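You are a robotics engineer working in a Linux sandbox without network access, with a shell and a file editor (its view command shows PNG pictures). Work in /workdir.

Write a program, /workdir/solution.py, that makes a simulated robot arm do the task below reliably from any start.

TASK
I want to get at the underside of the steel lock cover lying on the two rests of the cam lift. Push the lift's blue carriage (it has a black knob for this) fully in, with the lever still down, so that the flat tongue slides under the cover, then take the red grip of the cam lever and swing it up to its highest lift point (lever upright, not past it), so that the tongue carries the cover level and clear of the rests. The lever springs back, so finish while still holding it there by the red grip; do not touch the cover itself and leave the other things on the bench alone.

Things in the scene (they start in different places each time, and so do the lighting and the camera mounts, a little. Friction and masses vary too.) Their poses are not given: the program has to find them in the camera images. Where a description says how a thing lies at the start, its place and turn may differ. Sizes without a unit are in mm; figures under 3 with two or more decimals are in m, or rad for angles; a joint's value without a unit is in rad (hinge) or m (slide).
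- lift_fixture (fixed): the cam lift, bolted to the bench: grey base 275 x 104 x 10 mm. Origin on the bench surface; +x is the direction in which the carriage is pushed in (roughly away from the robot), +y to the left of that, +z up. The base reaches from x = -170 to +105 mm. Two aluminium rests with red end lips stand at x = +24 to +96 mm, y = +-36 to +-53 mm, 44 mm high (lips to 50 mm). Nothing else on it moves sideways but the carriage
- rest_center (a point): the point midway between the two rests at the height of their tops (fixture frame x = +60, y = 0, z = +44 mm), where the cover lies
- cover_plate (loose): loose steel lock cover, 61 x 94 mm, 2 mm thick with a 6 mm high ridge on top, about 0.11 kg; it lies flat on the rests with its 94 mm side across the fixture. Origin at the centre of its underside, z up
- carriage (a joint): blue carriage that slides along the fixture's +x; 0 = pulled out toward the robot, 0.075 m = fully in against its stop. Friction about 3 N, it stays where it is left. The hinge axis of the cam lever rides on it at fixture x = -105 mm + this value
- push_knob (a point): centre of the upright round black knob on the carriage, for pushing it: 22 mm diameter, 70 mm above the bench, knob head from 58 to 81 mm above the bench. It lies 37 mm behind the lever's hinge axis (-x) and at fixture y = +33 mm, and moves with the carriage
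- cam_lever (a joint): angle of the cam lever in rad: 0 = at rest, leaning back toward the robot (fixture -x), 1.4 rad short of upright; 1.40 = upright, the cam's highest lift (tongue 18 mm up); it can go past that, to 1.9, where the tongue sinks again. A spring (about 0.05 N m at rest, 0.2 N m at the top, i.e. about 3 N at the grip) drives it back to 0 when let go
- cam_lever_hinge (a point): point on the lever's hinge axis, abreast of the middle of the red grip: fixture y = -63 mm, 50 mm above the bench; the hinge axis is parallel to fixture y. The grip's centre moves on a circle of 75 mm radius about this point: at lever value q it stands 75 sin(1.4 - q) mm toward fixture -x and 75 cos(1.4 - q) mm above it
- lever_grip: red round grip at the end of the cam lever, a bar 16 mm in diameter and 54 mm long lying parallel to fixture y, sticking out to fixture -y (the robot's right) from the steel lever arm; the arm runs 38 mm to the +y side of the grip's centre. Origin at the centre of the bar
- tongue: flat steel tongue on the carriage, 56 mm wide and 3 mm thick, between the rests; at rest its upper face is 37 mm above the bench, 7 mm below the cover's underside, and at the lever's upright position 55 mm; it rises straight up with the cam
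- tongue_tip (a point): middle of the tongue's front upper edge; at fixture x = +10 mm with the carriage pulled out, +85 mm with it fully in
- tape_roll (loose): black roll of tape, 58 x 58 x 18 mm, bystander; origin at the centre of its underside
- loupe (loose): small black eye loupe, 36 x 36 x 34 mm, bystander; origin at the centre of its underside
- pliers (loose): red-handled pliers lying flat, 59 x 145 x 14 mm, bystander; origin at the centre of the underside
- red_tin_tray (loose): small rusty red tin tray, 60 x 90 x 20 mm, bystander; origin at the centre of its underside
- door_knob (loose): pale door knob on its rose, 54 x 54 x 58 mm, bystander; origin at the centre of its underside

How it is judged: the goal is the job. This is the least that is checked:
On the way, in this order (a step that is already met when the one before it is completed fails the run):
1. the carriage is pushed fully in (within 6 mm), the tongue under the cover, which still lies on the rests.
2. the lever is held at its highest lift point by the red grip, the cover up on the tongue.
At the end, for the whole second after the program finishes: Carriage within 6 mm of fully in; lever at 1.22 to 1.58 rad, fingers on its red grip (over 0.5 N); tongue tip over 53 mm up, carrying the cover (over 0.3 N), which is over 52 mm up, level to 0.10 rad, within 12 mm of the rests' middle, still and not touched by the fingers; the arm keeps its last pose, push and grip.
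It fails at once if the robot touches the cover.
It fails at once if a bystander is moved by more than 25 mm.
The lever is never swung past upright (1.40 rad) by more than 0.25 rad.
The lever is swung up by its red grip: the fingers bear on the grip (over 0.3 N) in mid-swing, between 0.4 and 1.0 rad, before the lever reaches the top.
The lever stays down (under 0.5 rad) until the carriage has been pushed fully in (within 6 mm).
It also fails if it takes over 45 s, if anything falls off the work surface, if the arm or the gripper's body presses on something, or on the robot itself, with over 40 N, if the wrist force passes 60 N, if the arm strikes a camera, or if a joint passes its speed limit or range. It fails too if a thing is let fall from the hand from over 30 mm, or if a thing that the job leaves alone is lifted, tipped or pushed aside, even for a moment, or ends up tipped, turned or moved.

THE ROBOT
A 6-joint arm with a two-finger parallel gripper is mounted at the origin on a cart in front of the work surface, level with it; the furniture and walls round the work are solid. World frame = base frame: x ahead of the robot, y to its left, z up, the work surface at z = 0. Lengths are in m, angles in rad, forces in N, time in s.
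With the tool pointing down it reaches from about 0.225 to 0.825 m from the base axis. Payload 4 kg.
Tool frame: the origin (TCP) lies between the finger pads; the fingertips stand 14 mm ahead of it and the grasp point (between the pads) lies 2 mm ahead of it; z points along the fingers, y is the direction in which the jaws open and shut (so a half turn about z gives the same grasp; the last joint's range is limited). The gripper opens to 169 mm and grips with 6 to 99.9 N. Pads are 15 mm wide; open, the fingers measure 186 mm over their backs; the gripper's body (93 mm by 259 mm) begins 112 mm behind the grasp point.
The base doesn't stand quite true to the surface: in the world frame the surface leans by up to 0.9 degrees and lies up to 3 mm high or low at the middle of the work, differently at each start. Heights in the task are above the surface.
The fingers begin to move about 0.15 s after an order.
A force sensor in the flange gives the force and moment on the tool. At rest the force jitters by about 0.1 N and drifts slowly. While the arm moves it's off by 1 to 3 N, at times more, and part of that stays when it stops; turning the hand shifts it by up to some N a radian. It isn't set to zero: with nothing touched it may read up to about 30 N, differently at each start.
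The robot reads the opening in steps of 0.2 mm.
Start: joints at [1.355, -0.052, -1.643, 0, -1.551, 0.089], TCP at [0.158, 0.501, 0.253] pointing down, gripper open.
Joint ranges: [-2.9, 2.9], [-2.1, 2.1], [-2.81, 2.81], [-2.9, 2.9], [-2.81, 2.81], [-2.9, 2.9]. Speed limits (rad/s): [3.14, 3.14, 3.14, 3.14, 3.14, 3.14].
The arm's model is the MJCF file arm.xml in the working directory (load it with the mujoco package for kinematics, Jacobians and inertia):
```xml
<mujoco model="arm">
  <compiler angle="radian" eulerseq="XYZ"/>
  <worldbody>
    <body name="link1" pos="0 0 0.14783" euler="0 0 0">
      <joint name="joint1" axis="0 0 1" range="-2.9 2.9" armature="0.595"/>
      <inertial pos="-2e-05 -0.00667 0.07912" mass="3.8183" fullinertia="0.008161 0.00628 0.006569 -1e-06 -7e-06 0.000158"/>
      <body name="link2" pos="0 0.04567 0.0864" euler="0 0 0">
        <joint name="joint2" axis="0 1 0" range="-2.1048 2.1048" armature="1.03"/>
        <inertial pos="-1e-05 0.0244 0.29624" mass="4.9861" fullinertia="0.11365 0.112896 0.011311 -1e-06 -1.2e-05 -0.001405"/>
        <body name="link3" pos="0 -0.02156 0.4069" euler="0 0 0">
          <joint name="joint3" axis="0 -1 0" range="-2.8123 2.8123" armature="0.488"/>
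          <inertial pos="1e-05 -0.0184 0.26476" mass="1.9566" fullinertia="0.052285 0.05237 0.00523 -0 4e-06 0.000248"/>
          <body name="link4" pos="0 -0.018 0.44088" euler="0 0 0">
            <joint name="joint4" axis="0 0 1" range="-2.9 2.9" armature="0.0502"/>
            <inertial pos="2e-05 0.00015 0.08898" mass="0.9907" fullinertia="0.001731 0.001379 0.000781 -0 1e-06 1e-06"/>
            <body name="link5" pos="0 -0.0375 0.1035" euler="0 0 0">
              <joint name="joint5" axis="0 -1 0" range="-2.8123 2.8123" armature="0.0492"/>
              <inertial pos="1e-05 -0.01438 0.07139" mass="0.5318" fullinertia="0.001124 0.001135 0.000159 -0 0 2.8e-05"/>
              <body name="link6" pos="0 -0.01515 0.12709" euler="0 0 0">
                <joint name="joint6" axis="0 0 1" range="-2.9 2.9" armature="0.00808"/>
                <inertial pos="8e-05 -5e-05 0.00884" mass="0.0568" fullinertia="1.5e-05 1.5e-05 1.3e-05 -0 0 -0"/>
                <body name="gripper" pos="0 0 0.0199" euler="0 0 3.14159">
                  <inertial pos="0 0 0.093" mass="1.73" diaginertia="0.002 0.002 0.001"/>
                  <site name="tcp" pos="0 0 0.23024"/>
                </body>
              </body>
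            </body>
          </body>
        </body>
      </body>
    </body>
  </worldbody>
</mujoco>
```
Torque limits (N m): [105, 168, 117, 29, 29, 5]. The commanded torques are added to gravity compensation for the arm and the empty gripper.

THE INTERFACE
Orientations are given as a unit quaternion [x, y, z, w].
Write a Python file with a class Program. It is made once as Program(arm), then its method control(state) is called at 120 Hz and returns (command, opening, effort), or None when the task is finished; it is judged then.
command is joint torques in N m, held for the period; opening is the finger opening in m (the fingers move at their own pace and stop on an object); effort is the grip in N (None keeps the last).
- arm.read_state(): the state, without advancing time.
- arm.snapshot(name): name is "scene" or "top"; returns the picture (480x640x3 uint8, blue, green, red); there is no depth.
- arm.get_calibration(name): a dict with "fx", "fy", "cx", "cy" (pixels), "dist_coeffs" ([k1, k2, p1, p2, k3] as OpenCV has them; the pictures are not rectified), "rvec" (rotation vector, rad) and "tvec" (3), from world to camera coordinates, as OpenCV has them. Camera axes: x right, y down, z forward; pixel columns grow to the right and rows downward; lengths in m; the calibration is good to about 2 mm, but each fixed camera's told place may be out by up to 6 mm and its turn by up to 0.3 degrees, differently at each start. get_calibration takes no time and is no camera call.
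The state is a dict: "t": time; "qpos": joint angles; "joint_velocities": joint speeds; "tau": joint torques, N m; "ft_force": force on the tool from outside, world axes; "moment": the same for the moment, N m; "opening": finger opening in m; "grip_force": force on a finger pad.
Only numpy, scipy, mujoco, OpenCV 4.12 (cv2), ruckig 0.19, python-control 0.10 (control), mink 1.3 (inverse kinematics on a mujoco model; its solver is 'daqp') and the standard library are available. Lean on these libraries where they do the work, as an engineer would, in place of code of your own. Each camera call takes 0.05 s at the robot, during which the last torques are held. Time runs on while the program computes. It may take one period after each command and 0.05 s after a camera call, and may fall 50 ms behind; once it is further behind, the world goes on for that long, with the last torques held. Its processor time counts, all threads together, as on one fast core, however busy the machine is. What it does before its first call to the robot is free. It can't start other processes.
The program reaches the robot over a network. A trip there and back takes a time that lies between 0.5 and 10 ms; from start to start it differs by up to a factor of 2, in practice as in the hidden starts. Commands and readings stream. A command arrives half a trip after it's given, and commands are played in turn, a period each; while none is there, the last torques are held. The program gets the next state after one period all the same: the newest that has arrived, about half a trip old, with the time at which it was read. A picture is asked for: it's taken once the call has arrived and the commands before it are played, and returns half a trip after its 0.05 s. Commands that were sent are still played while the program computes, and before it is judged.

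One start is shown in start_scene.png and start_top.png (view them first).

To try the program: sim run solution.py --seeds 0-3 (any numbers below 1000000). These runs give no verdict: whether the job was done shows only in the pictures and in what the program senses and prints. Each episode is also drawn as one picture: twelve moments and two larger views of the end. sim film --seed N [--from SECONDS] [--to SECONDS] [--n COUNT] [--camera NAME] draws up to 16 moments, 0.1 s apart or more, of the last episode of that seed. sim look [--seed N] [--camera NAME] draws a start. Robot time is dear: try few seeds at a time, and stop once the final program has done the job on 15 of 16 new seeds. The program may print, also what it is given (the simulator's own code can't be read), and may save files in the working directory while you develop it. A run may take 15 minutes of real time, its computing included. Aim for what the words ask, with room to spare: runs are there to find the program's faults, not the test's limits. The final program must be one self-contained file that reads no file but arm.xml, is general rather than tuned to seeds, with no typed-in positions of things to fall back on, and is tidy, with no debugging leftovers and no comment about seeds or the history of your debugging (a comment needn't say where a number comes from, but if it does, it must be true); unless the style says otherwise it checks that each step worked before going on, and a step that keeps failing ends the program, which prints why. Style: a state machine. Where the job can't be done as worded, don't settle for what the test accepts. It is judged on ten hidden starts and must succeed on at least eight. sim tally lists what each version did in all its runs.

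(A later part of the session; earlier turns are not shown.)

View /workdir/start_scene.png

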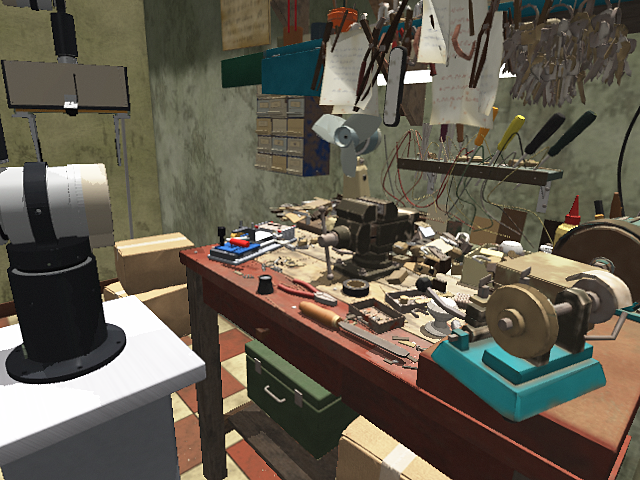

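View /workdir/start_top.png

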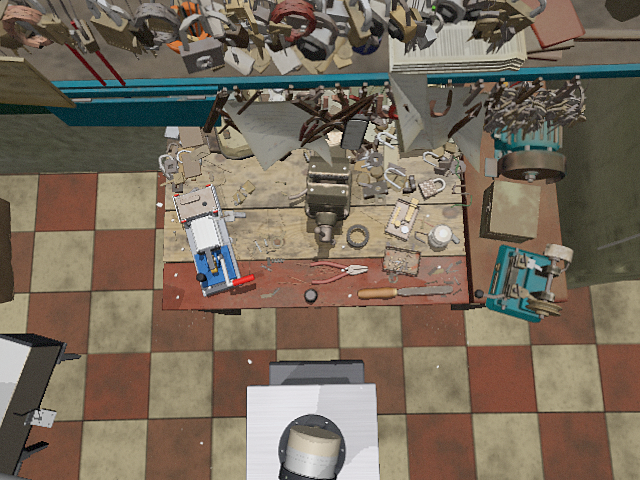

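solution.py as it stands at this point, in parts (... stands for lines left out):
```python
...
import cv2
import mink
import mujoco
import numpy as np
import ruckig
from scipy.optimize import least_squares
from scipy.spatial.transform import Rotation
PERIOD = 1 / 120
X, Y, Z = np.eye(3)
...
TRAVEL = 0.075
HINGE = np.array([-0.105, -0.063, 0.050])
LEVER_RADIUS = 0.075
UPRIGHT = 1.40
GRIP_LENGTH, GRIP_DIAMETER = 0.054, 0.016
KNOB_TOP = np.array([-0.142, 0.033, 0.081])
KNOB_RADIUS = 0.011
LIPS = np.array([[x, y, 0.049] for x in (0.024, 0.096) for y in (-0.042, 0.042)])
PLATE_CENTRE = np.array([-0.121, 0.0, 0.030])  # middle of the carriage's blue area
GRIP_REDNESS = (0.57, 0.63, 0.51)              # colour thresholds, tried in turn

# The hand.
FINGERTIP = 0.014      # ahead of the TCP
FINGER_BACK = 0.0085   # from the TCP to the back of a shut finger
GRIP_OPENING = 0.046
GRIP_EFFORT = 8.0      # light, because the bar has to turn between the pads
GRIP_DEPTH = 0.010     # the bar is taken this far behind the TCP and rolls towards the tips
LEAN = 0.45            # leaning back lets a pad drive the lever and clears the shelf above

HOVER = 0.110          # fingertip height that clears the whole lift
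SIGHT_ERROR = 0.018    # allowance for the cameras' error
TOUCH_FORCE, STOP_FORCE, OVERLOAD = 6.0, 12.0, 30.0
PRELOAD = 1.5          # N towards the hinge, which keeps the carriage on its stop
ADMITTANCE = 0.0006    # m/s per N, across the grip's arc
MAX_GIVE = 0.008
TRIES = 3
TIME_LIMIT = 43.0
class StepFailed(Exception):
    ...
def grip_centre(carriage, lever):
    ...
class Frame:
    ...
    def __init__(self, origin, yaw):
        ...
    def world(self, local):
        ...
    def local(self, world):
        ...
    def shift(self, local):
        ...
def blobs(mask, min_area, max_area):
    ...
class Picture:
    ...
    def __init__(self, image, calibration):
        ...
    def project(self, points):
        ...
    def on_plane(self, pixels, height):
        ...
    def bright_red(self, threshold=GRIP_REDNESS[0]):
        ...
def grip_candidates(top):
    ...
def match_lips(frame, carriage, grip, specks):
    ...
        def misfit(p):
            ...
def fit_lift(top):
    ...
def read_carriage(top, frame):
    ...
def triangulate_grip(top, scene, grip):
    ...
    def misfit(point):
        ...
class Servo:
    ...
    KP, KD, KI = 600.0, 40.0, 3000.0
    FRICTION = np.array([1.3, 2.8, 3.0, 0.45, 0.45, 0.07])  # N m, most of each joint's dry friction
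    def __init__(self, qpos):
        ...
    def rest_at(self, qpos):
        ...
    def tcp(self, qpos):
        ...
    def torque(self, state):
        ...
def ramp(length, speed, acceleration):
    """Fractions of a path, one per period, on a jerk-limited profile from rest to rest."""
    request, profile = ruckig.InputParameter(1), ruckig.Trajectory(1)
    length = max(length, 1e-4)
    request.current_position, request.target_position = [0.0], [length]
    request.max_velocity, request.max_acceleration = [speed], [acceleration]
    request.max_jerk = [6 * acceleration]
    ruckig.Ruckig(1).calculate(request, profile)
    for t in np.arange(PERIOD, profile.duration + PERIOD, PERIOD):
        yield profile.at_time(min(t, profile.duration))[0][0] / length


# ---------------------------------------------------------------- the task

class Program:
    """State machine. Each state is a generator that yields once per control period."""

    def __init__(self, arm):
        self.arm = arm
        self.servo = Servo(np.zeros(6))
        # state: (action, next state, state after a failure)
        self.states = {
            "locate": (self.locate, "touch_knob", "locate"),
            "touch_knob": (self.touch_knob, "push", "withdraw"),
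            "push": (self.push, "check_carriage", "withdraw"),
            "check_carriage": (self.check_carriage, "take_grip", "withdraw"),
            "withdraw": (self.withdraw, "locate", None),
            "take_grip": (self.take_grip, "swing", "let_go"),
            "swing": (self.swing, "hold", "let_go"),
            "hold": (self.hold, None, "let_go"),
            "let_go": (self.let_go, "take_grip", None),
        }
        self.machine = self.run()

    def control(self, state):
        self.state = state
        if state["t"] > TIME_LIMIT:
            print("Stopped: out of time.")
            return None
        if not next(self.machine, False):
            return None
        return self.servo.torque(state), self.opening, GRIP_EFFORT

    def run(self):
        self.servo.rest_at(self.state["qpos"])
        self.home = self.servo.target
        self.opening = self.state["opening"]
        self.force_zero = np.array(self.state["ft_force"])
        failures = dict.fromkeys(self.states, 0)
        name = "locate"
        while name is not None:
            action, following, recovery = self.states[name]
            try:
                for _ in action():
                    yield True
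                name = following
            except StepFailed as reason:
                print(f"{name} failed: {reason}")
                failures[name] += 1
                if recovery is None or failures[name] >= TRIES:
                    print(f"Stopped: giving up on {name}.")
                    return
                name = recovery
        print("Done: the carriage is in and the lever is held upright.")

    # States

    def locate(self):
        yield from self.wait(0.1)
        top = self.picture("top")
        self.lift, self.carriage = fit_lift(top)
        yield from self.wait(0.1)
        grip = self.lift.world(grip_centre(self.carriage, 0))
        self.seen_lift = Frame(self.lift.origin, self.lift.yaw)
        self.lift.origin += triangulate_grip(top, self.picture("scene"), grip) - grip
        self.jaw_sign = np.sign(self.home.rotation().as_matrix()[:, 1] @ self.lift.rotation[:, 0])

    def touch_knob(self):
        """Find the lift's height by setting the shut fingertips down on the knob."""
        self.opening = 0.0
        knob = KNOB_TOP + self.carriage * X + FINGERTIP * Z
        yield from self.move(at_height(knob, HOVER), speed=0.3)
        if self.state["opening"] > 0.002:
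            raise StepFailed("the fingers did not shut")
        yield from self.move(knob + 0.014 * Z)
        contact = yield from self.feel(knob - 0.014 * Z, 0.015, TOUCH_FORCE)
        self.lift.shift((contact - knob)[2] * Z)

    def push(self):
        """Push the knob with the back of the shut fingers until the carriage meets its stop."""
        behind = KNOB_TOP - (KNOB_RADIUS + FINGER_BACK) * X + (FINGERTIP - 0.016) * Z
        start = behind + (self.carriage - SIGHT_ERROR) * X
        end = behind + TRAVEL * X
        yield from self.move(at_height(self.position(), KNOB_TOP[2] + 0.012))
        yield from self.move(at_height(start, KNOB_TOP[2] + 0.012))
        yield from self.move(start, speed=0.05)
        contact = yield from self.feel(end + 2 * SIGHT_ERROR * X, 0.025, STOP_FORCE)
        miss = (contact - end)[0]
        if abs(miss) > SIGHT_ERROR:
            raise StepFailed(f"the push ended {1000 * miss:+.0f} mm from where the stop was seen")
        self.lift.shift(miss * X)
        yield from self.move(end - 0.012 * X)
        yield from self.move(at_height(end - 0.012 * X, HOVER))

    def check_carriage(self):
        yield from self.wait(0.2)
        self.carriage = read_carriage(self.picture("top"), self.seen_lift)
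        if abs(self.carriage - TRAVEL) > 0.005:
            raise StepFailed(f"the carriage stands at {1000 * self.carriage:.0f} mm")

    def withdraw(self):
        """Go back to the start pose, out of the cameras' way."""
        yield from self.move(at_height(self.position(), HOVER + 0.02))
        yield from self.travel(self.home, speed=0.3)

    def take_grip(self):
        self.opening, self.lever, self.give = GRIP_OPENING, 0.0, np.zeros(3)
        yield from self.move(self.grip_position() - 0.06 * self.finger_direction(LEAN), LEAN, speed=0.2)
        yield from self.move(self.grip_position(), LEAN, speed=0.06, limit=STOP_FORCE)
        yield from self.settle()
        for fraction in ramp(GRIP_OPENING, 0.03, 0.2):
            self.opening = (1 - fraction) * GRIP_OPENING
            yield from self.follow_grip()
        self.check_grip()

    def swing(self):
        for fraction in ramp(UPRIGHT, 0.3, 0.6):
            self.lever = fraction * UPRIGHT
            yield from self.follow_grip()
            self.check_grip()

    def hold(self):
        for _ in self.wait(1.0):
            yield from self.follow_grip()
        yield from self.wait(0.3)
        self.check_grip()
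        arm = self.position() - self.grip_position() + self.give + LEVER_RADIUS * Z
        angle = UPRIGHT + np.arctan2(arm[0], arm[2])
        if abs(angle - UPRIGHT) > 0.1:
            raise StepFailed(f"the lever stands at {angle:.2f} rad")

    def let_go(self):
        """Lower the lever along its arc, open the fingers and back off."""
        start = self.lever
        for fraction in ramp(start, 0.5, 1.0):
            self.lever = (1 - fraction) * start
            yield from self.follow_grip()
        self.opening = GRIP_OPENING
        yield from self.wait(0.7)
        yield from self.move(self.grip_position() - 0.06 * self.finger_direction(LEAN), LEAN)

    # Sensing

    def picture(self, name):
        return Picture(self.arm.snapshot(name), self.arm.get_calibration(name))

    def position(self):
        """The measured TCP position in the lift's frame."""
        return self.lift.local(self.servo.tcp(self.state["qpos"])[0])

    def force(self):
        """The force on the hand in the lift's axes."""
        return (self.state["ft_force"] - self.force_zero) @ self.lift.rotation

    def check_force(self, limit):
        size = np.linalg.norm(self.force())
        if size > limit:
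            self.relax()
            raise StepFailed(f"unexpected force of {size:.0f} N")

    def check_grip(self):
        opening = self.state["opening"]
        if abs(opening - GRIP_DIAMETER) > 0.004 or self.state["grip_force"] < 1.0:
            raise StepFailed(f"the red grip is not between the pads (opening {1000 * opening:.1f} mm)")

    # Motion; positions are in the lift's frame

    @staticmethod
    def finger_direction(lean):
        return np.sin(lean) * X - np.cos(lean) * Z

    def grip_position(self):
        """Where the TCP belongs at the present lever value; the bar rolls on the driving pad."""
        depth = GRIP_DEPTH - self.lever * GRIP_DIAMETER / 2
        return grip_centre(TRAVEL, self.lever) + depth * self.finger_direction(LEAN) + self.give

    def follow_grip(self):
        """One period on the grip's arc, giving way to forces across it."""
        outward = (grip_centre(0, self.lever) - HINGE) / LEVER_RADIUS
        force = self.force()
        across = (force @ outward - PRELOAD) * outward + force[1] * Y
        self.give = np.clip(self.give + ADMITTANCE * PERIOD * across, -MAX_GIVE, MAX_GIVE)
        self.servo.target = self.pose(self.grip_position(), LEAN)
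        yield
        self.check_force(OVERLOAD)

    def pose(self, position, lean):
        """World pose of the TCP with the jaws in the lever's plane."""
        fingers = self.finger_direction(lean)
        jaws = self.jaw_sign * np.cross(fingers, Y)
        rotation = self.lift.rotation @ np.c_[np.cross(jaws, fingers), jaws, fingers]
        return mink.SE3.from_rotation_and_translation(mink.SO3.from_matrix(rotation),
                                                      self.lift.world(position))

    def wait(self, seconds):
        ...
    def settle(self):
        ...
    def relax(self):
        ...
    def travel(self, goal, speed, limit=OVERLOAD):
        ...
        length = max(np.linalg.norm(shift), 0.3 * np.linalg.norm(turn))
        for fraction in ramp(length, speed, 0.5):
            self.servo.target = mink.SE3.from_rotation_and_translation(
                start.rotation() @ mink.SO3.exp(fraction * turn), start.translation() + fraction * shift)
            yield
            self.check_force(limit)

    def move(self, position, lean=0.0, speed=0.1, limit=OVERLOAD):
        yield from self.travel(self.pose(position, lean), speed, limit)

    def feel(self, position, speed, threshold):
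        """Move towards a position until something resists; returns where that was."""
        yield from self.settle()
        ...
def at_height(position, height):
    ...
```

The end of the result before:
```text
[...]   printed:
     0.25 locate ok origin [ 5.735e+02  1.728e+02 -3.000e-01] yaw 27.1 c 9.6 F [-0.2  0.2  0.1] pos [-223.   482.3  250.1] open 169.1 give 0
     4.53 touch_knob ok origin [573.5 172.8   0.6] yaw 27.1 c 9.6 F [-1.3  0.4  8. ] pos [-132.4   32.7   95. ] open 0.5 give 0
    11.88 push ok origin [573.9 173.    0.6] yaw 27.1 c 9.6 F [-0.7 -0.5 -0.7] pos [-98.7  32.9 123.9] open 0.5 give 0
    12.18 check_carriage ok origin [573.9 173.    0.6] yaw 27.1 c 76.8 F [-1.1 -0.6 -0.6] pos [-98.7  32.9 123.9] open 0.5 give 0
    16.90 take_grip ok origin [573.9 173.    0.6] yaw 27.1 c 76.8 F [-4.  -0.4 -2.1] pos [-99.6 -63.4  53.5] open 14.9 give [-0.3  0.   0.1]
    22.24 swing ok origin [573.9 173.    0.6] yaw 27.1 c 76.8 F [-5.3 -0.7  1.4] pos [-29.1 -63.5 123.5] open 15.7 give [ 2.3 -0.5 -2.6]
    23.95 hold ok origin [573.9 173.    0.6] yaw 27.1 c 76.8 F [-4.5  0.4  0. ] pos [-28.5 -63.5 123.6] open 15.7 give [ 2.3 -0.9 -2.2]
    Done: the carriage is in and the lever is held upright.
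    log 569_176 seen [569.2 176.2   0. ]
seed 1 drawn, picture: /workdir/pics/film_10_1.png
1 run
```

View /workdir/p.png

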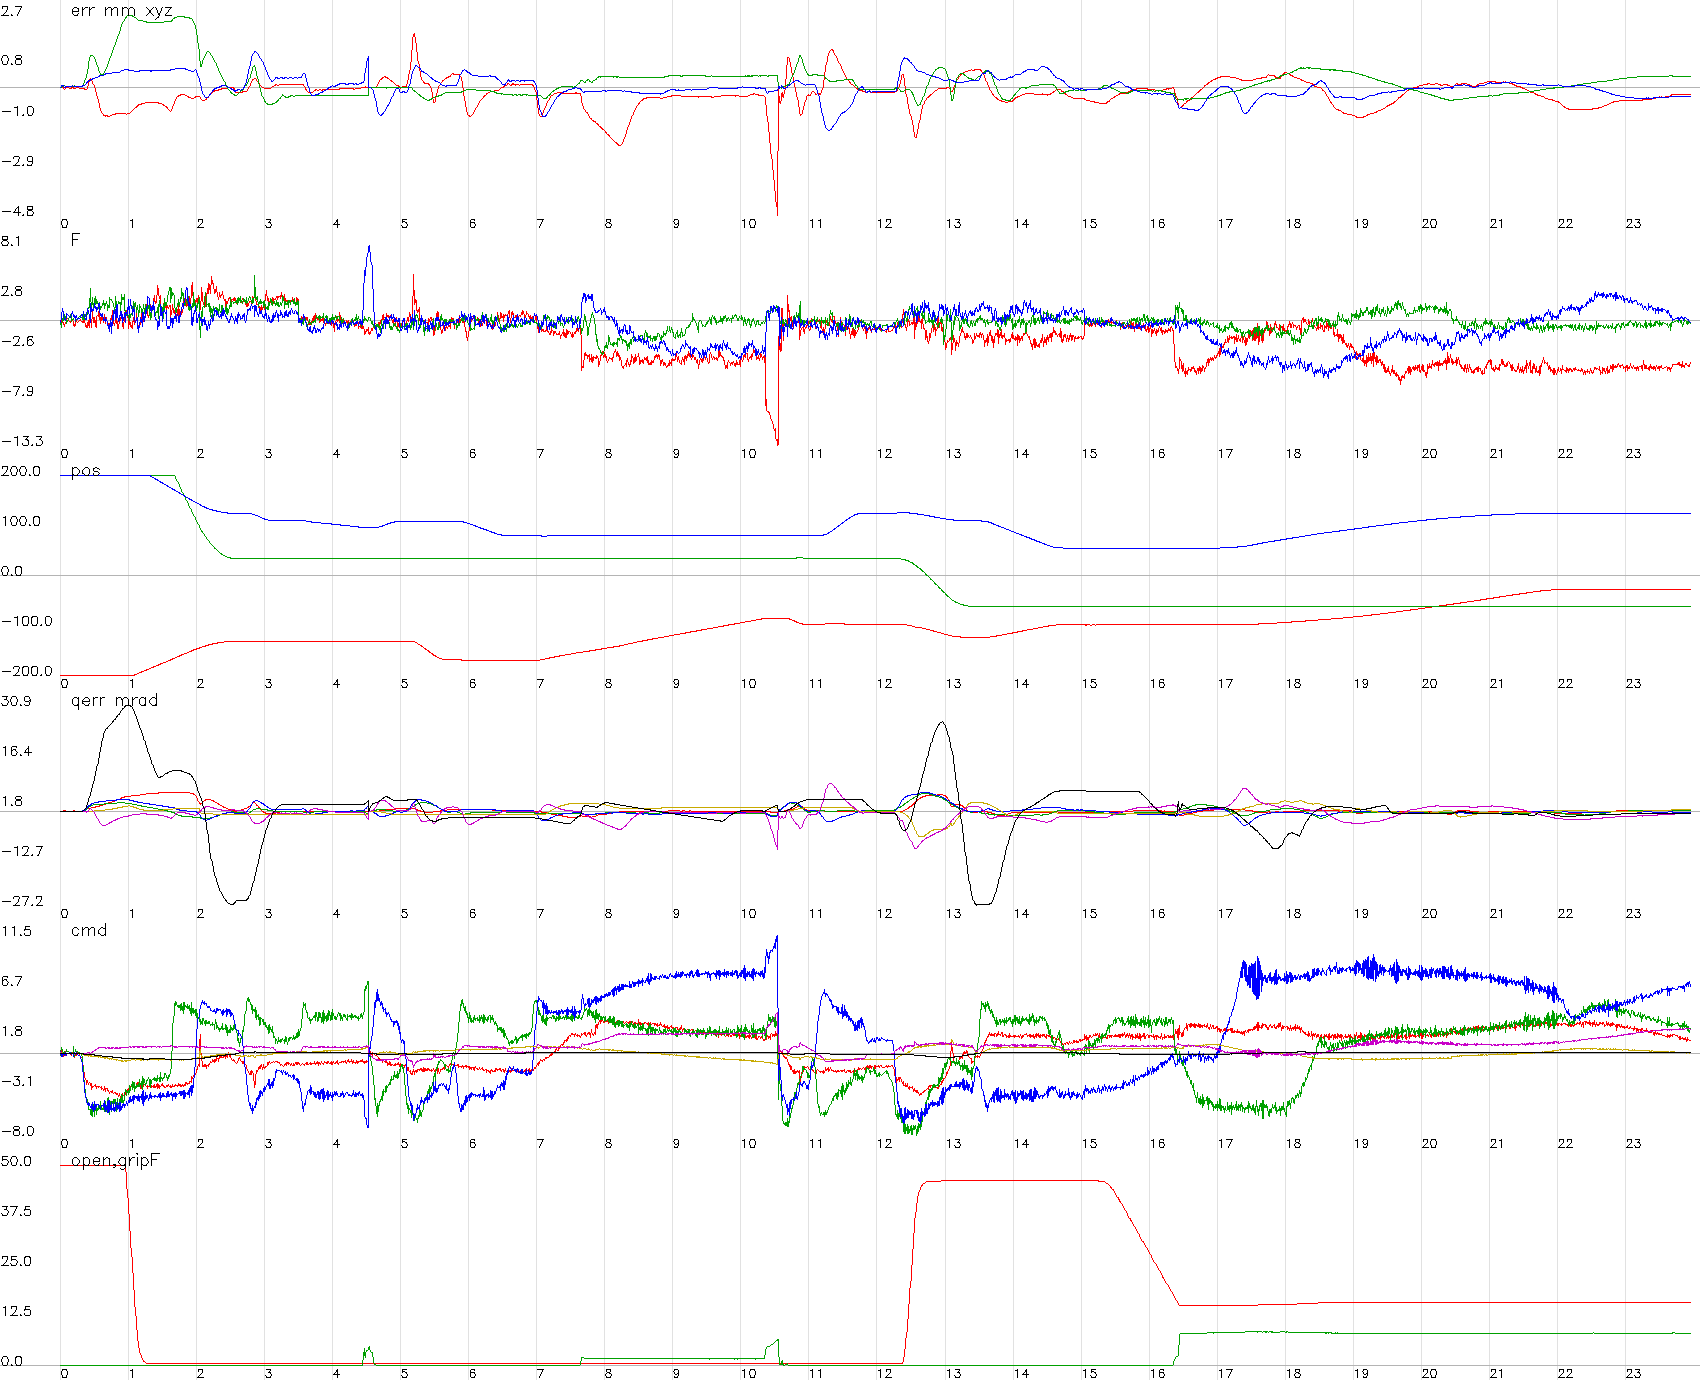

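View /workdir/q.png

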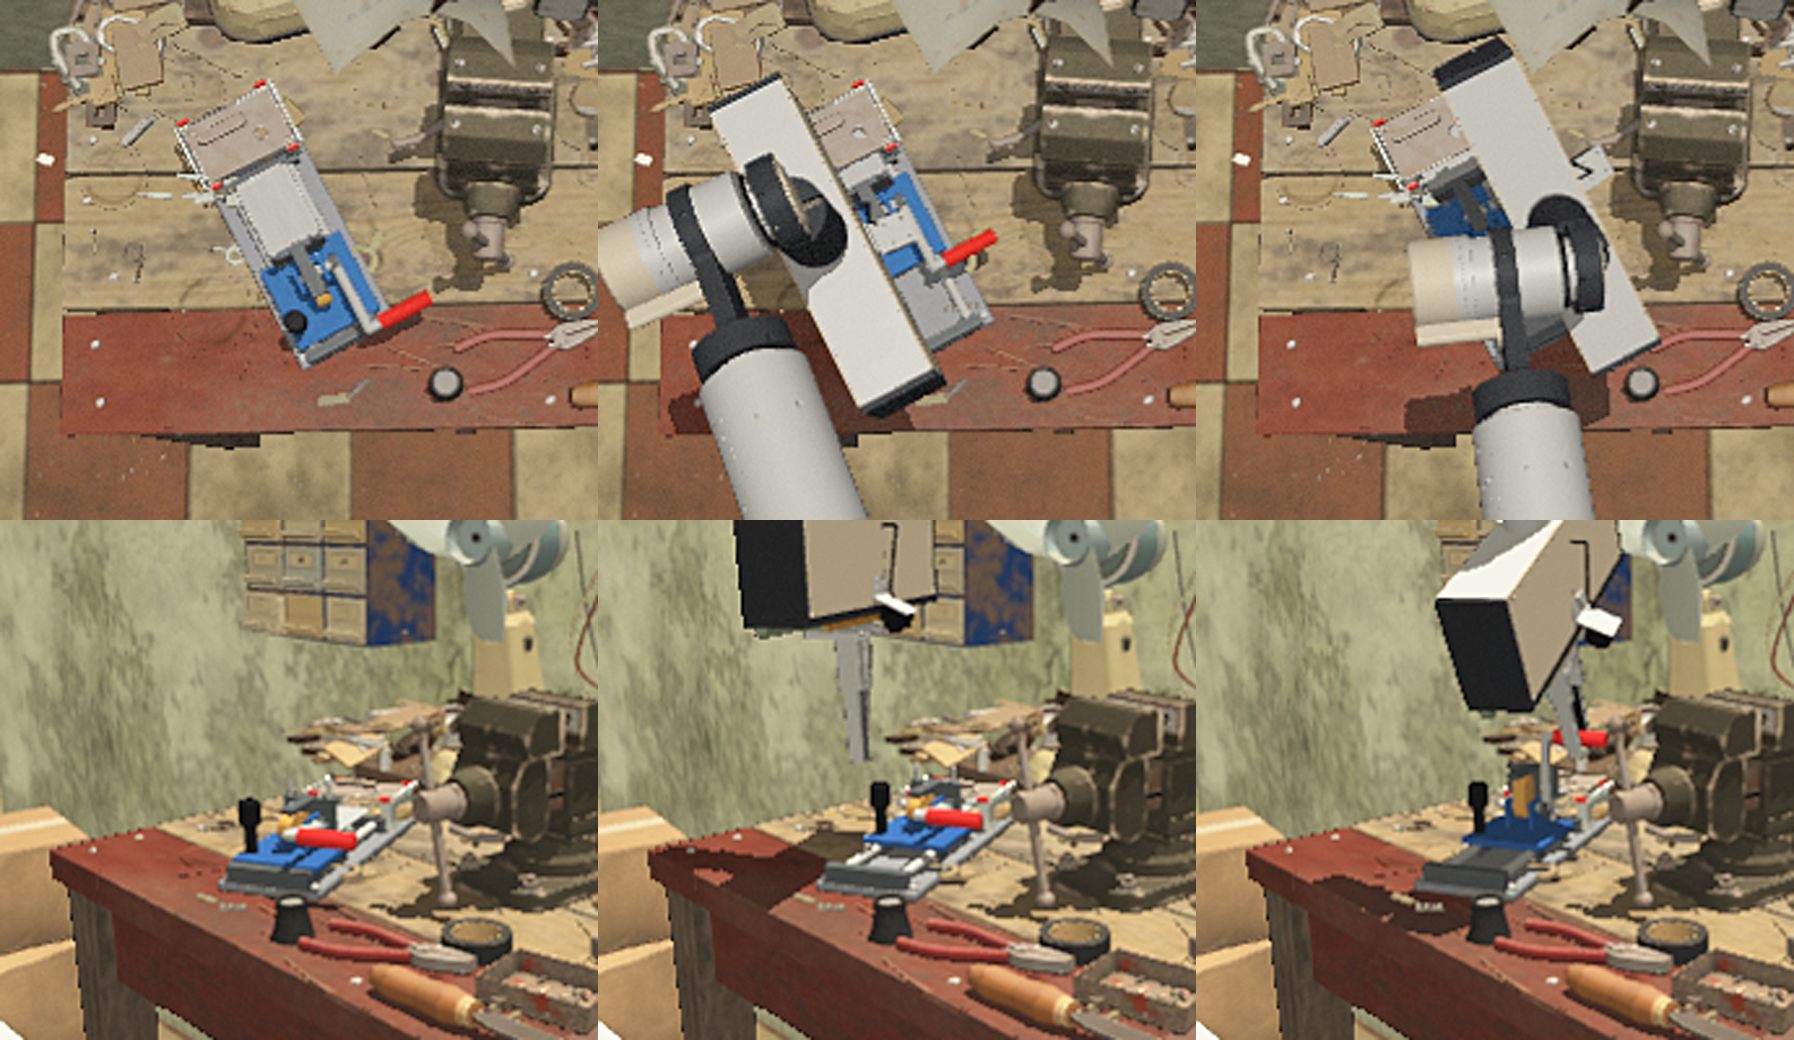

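```bash
cd /workdir; cat > t2.py <<'E'
import pickle
from solution import *
np.set_printoptions(precision=3,suppress=True)
d=pickle.load(open('logs/569_176.pkl','rb'));P=[Picture(im,c) for _,n,im,c in d['pics']];F=Frame(d['origin'],d['yaw'])
tp=lambda u,v:np.array([(u-1196)/2.6+130,v/2.6+130]);sp=lambda u,v:np.array([(u-1196)/2.6+150,(v-520)/2.6+120])
for n,a,b in [('tab',tp(1603,158),sp(1615,628)),('hub',tp(1678,240),sp(1628,802)),('handletop',tp(1672,226),sp(1620,733)),('jaw',tp(1642,118),sp(1650,712))]:
    r=least_squares(lambda p:np.r_[P[4].project(p)[0]-a,P[5].project(p)[0]-b],[.5,.1,.2]);print(n,r.x,F.local(r.x),r.fun)
ims=[cv2.resize(d['pics'][0][2][180:270,280:370],None,fx=8,fy=8,interpolation=cv2.INTER_CUBIC),cv2.resize(d['pics'][1][2][185:275,280:370],None,fx=8,fy=8,interpolation=cv2.INTER_CUBIC)]
cv2.imwrite('z.png',cv2.hconcat(ims))
E
python t2.py
```

View /workdir/z.png

```text
tab [0.556 0.027 0.237] [-0.082 -0.122  0.237] [ 1.444 -1.687 -2.36   0.376]
hub [ 0.51  -0.036  0.097] [-0.152 -0.157  0.097] [ 1.538 -1.839 -2.203  0.341]
handletop [ 0.511 -0.028  0.157] [-0.148 -0.151  0.156] [ 0.959 -1.139 -1.415  0.221]
jaw [0.599 0.005 0.16 ] [-0.054 -0.161  0.16 ] [-2.629  2.885  4.015 -0.689]
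```

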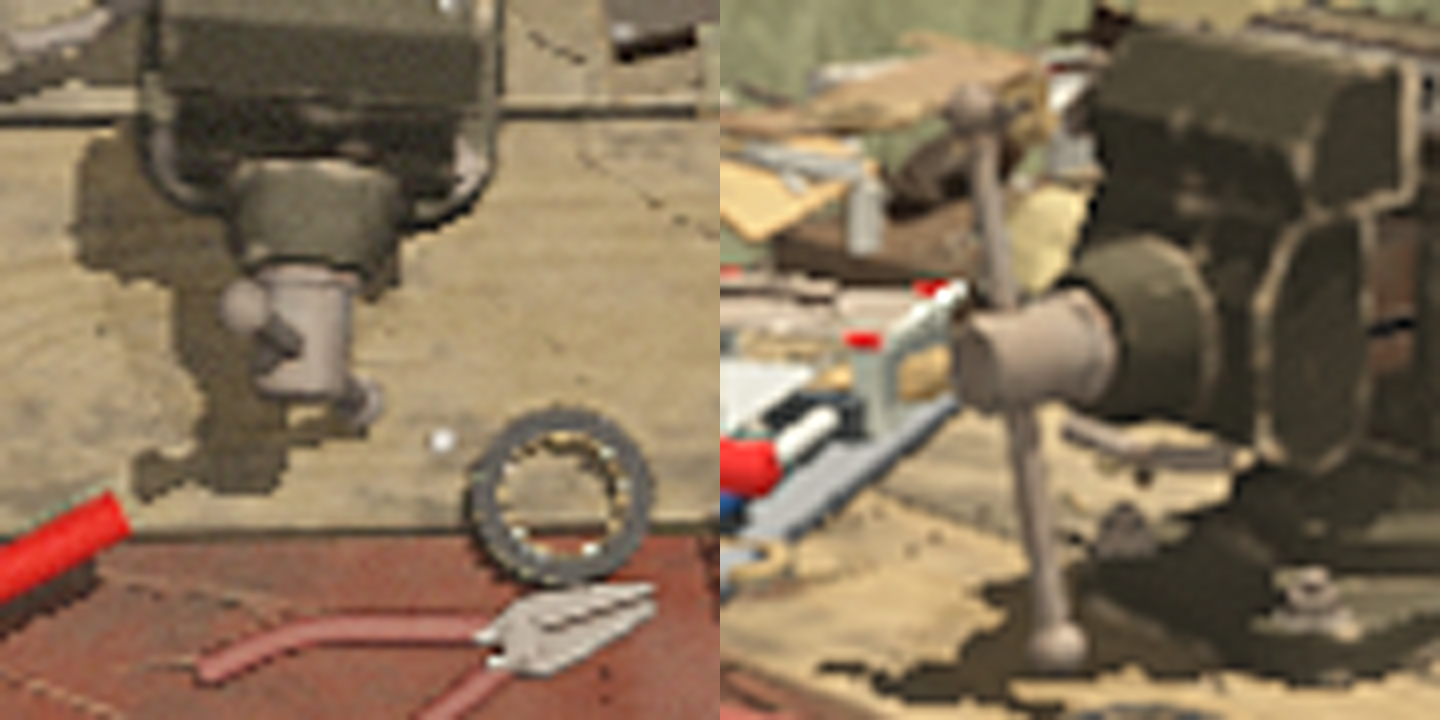

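```bash
cd /workdir; python - <<'E'
s=open('solution.py').read()
def rep(a,b,n=1):
    global s
    assert s.count(a)==n,(a,s.count(a))
    s=s.replace(a,b)
def between(a,b,new):
    global s
    i=s.index(a);j=s.index(b,i);s=s[:i]+new+s[j:]
rep('GRIP_DEPTH = 0.010 ','GRIP_DEPTH = 0.006 ')
between('LEAN = 0.45','\nHOVER','''
# Hand orientations in the lift's frame, as turns from pointing straight down with the jaws along x.
# At the lever the hand leans back, so that a pad drives the bar and the wrist clears the shelf,
# and to the left about its jaw axis, so that its body clears the vise.
LEAN_BACK, LEAN_LEFT = 0.45, 0.30
STRAIGHT = Rotation.identity()
LEANING = Rotation.from_euler("xy", [-LEAN_LEFT, -LEAN_BACK])
ROLL_DIRECTION = np.sin(LEAN_BACK) * X - np.cos(LEAN_BACK) * Z  # along the pads, across the bar
STAND_OFF = 0.06 * LEANING.apply(Z)
''')
rep('self.grip_position() - 0.06 * self.finger_direction(LEAN), LEAN','self.grip_position() + STAND_OFF, LEANING',2)
rep('self.grip_position(), LEAN','self.grip_position(), LEANING',2)
rep('depth * self.finger_direction(LEAN)','depth * ROLL_DIRECTION')
between('    @staticmethod','    def grip_position','')
between('    def pose','        return mink.SE3','''    def pose(self, position, hand):
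        """World pose of the TCP, with the jaws in the lever's plane."""
        down = np.c_[self.jaw_sign * Y, self.jaw_sign * X, -Z]
        rotation = self.lift.rotation @ hand.as_matrix() @ down
''')
rep('position, lean=0.0,','position, hand=STRAIGHT,')
rep('self.pose(position, lean)','self.pose(position, hand)')
open('solution.py','w').write(s)
E
cat > t3.py <<'E'
from solution import *
import itertools
np.set_printoptions(precision=2,suppress=True,linewidth=160)
print(LEANING.apply(Z),LEANING.apply(X),np.cross(Y,X))
for x,y,yaw in itertools.product((.54,.61),(.11,.30),(-.1,.55)):
    P=Program(None);P.lift=Frame([x,y,0],yaw);S=P.servo;S.rest_at([1.355,-.052,-1.643,0,-1.551,.089]);P.give=np.zeros(3)
    P.jaw_sign=np.sign(S.target.rotation().as_matrix()[:,1]@P.lift.rotation[:,0]);Q=[];V=[]
    P.force_zero=np.zeros(3);P.state=dict(ft_force=np.zeros(3));E=0
    def go(g):
        global E
        for _ in g:
            S.torque(dict(qpos=S.reference.q,joint_velocities=S.velocity));Q.append(S.reference.q);V.append(abs(S.velocity));E=max(E,np.linalg.norm(S.tcp(Q[-1])[0]-S.target.translation()))
    go(P.move(at_height(KNOB_TOP,HOVER),speed=.3));go(P.move([-.18,.033,.08]));go(P.move([-.098,.033,.124]));P.lever=0
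    go(P.move(P.grip_position()+STAND_OFF,LEANING,speed=.2));go(P.move(P.grip_position(),LEANING));P.lever=1.4;go(P.move(P.grip_position(),LEANING))
    print(x,y,yaw,np.min(Q,0),np.max(Q,0),np.max(V,0),'%.4f'%E)
E
python t3.py; python mkdev.py; sim run dev.py --seeds 3; python pl.py
```

View /workdir/p.png

View /workdir/q.png

```text
[-0.42  0.3   0.86] [0.9  0.   0.43] [ 0.  0. -1.]
0.54 0.11 -0.1 [ 0.43 -0.48 -2.45 -0.61 -1.55 -1.04] [ 1.35 -0.05 -1.64  0.   -1.07  0.09] [0.69 0.47 0.55 0.74 0.27 0.82] 0.0000
0.54 0.11 0.55 [ 0.21 -0.74 -2.52 -0.25 -1.55 -1.88] [ 1.35 -0.05 -1.64  0.   -0.67  0.09] [0.76 0.67 0.62 0.27 0.58 1.26] 0.0000
0.54 0.3 -0.1 [ 0.74 -0.09 -2.14 -0.58 -1.55 -0.73] [ 1.35  0.08 -1.64  0.   -1.17  0.09] [0.54 0.27 0.44 0.7  0.23 0.76] 0.0000
0.54 0.3 0.55 [ 0.65 -0.47 -2.4  -0.56 -1.55 -1.47] [ 1.35 -0.02 -1.64  0.   -0.75  0.09] [0.61 0.57 0.68 0.7  0.54 1.3 ] 0.0000
0.61 0.11 -0.1 [ 0.37 -0.3  -2.31 -0.63 -1.55 -1.1 ] [ 1.35  0.02 -1.64  0.   -0.97  0.09] [0.64 0.45 0.6  0.78 0.34 0.81] 0.0000
0.61 0.11 0.55 [ 0.17 -0.48 -2.37 -0.23 -1.55 -1.92] [ 1.35 -0.03 -1.64  0.   -0.58  0.09] [0.7  0.57 0.64 0.26 0.71 1.16] 0.0000
0.61 0.3 -0.1 [ 0.66 -0.06 -2.03 -0.6  -1.55 -0.81] [ 1.35  0.22 -1.59  0.   -1.12  0.09] [0.54 0.3  0.51 0.72 0.21 0.75] 0.0000
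0.61 0.3 0.55 [ 0.58 -0.3  -2.27 -0.54 -1.55 -1.54] [ 1.35  0.13 -1.64  0.   -0.68  0.09] [0.58 0.55 0.7  0.69 0.65 1.19] 0.0000
seed 3: ran (25.82 s, 0.06 s of it while the program computed)
  peaks (forces smoothed over 0.04 s; joint_speed as a share of its limit): {'wrist_N': 15.67, 'joint_speed': 0.36}
  printed:
     0.25 locate ok origin [571.9 130.3  -0.9] yaw 17.0 c 9.5 F [-0.4  0.1  0.4] pos [-288.9  475.3  250.8] open 169.1 give 0
     4.75 touch_knob ok origin [571.9 130.3  -2.8] yaw 17.0 c 9.5 F [-0.3  1.1  8.8] pos [-132.5   33.    95. ] open 0.5 give 0
    12.25 push ok origin [575.8 131.5  -2.8] yaw 17.0 c 9.5 F [ 1.4 -0.1 -0.7] pos [-98.7  32.7 123.8] open 0.5 give 0
    12.55 check_carriage ok origin [575.8 131.5  -2.8] yaw 17.0 c 74.6 F [ 0.4  0.  -0.6] pos [-98.7  32.9 123.8] open 0.5 give 0
    17.42 take_grip ok origin [575.8 131.5  -2.8] yaw 17.0 c 74.6 F [-4.7  2.  -1.5] pos [-100.9  -63.3   57.5] open 15.6 give [-0.   0.6  0. ]
    22.76 swing ok origin [575.8 131.5  -2.8] yaw 17.0 c 74.6 F [-5.6  0.1  2.1] pos [-33.4 -63.5 129.7] open 15.7 give [ 0.2 -0.   0.1]
    24.46 hold ok origin [575.8 131.5  -2.8] yaw 17.0 c 74.6 F [-4.8 -0.1  2.3] pos [-31.9 -63.4 129.8] open 15.7 give [ 0.2 -0.4 -0. ]
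    Done: the carriage is in and the lever is held upright.
    log 574_129 seen [574.2 129.3   0. ]
seed 3 drawn, picture: /workdir/pics/film_11_3.png
1 run
```

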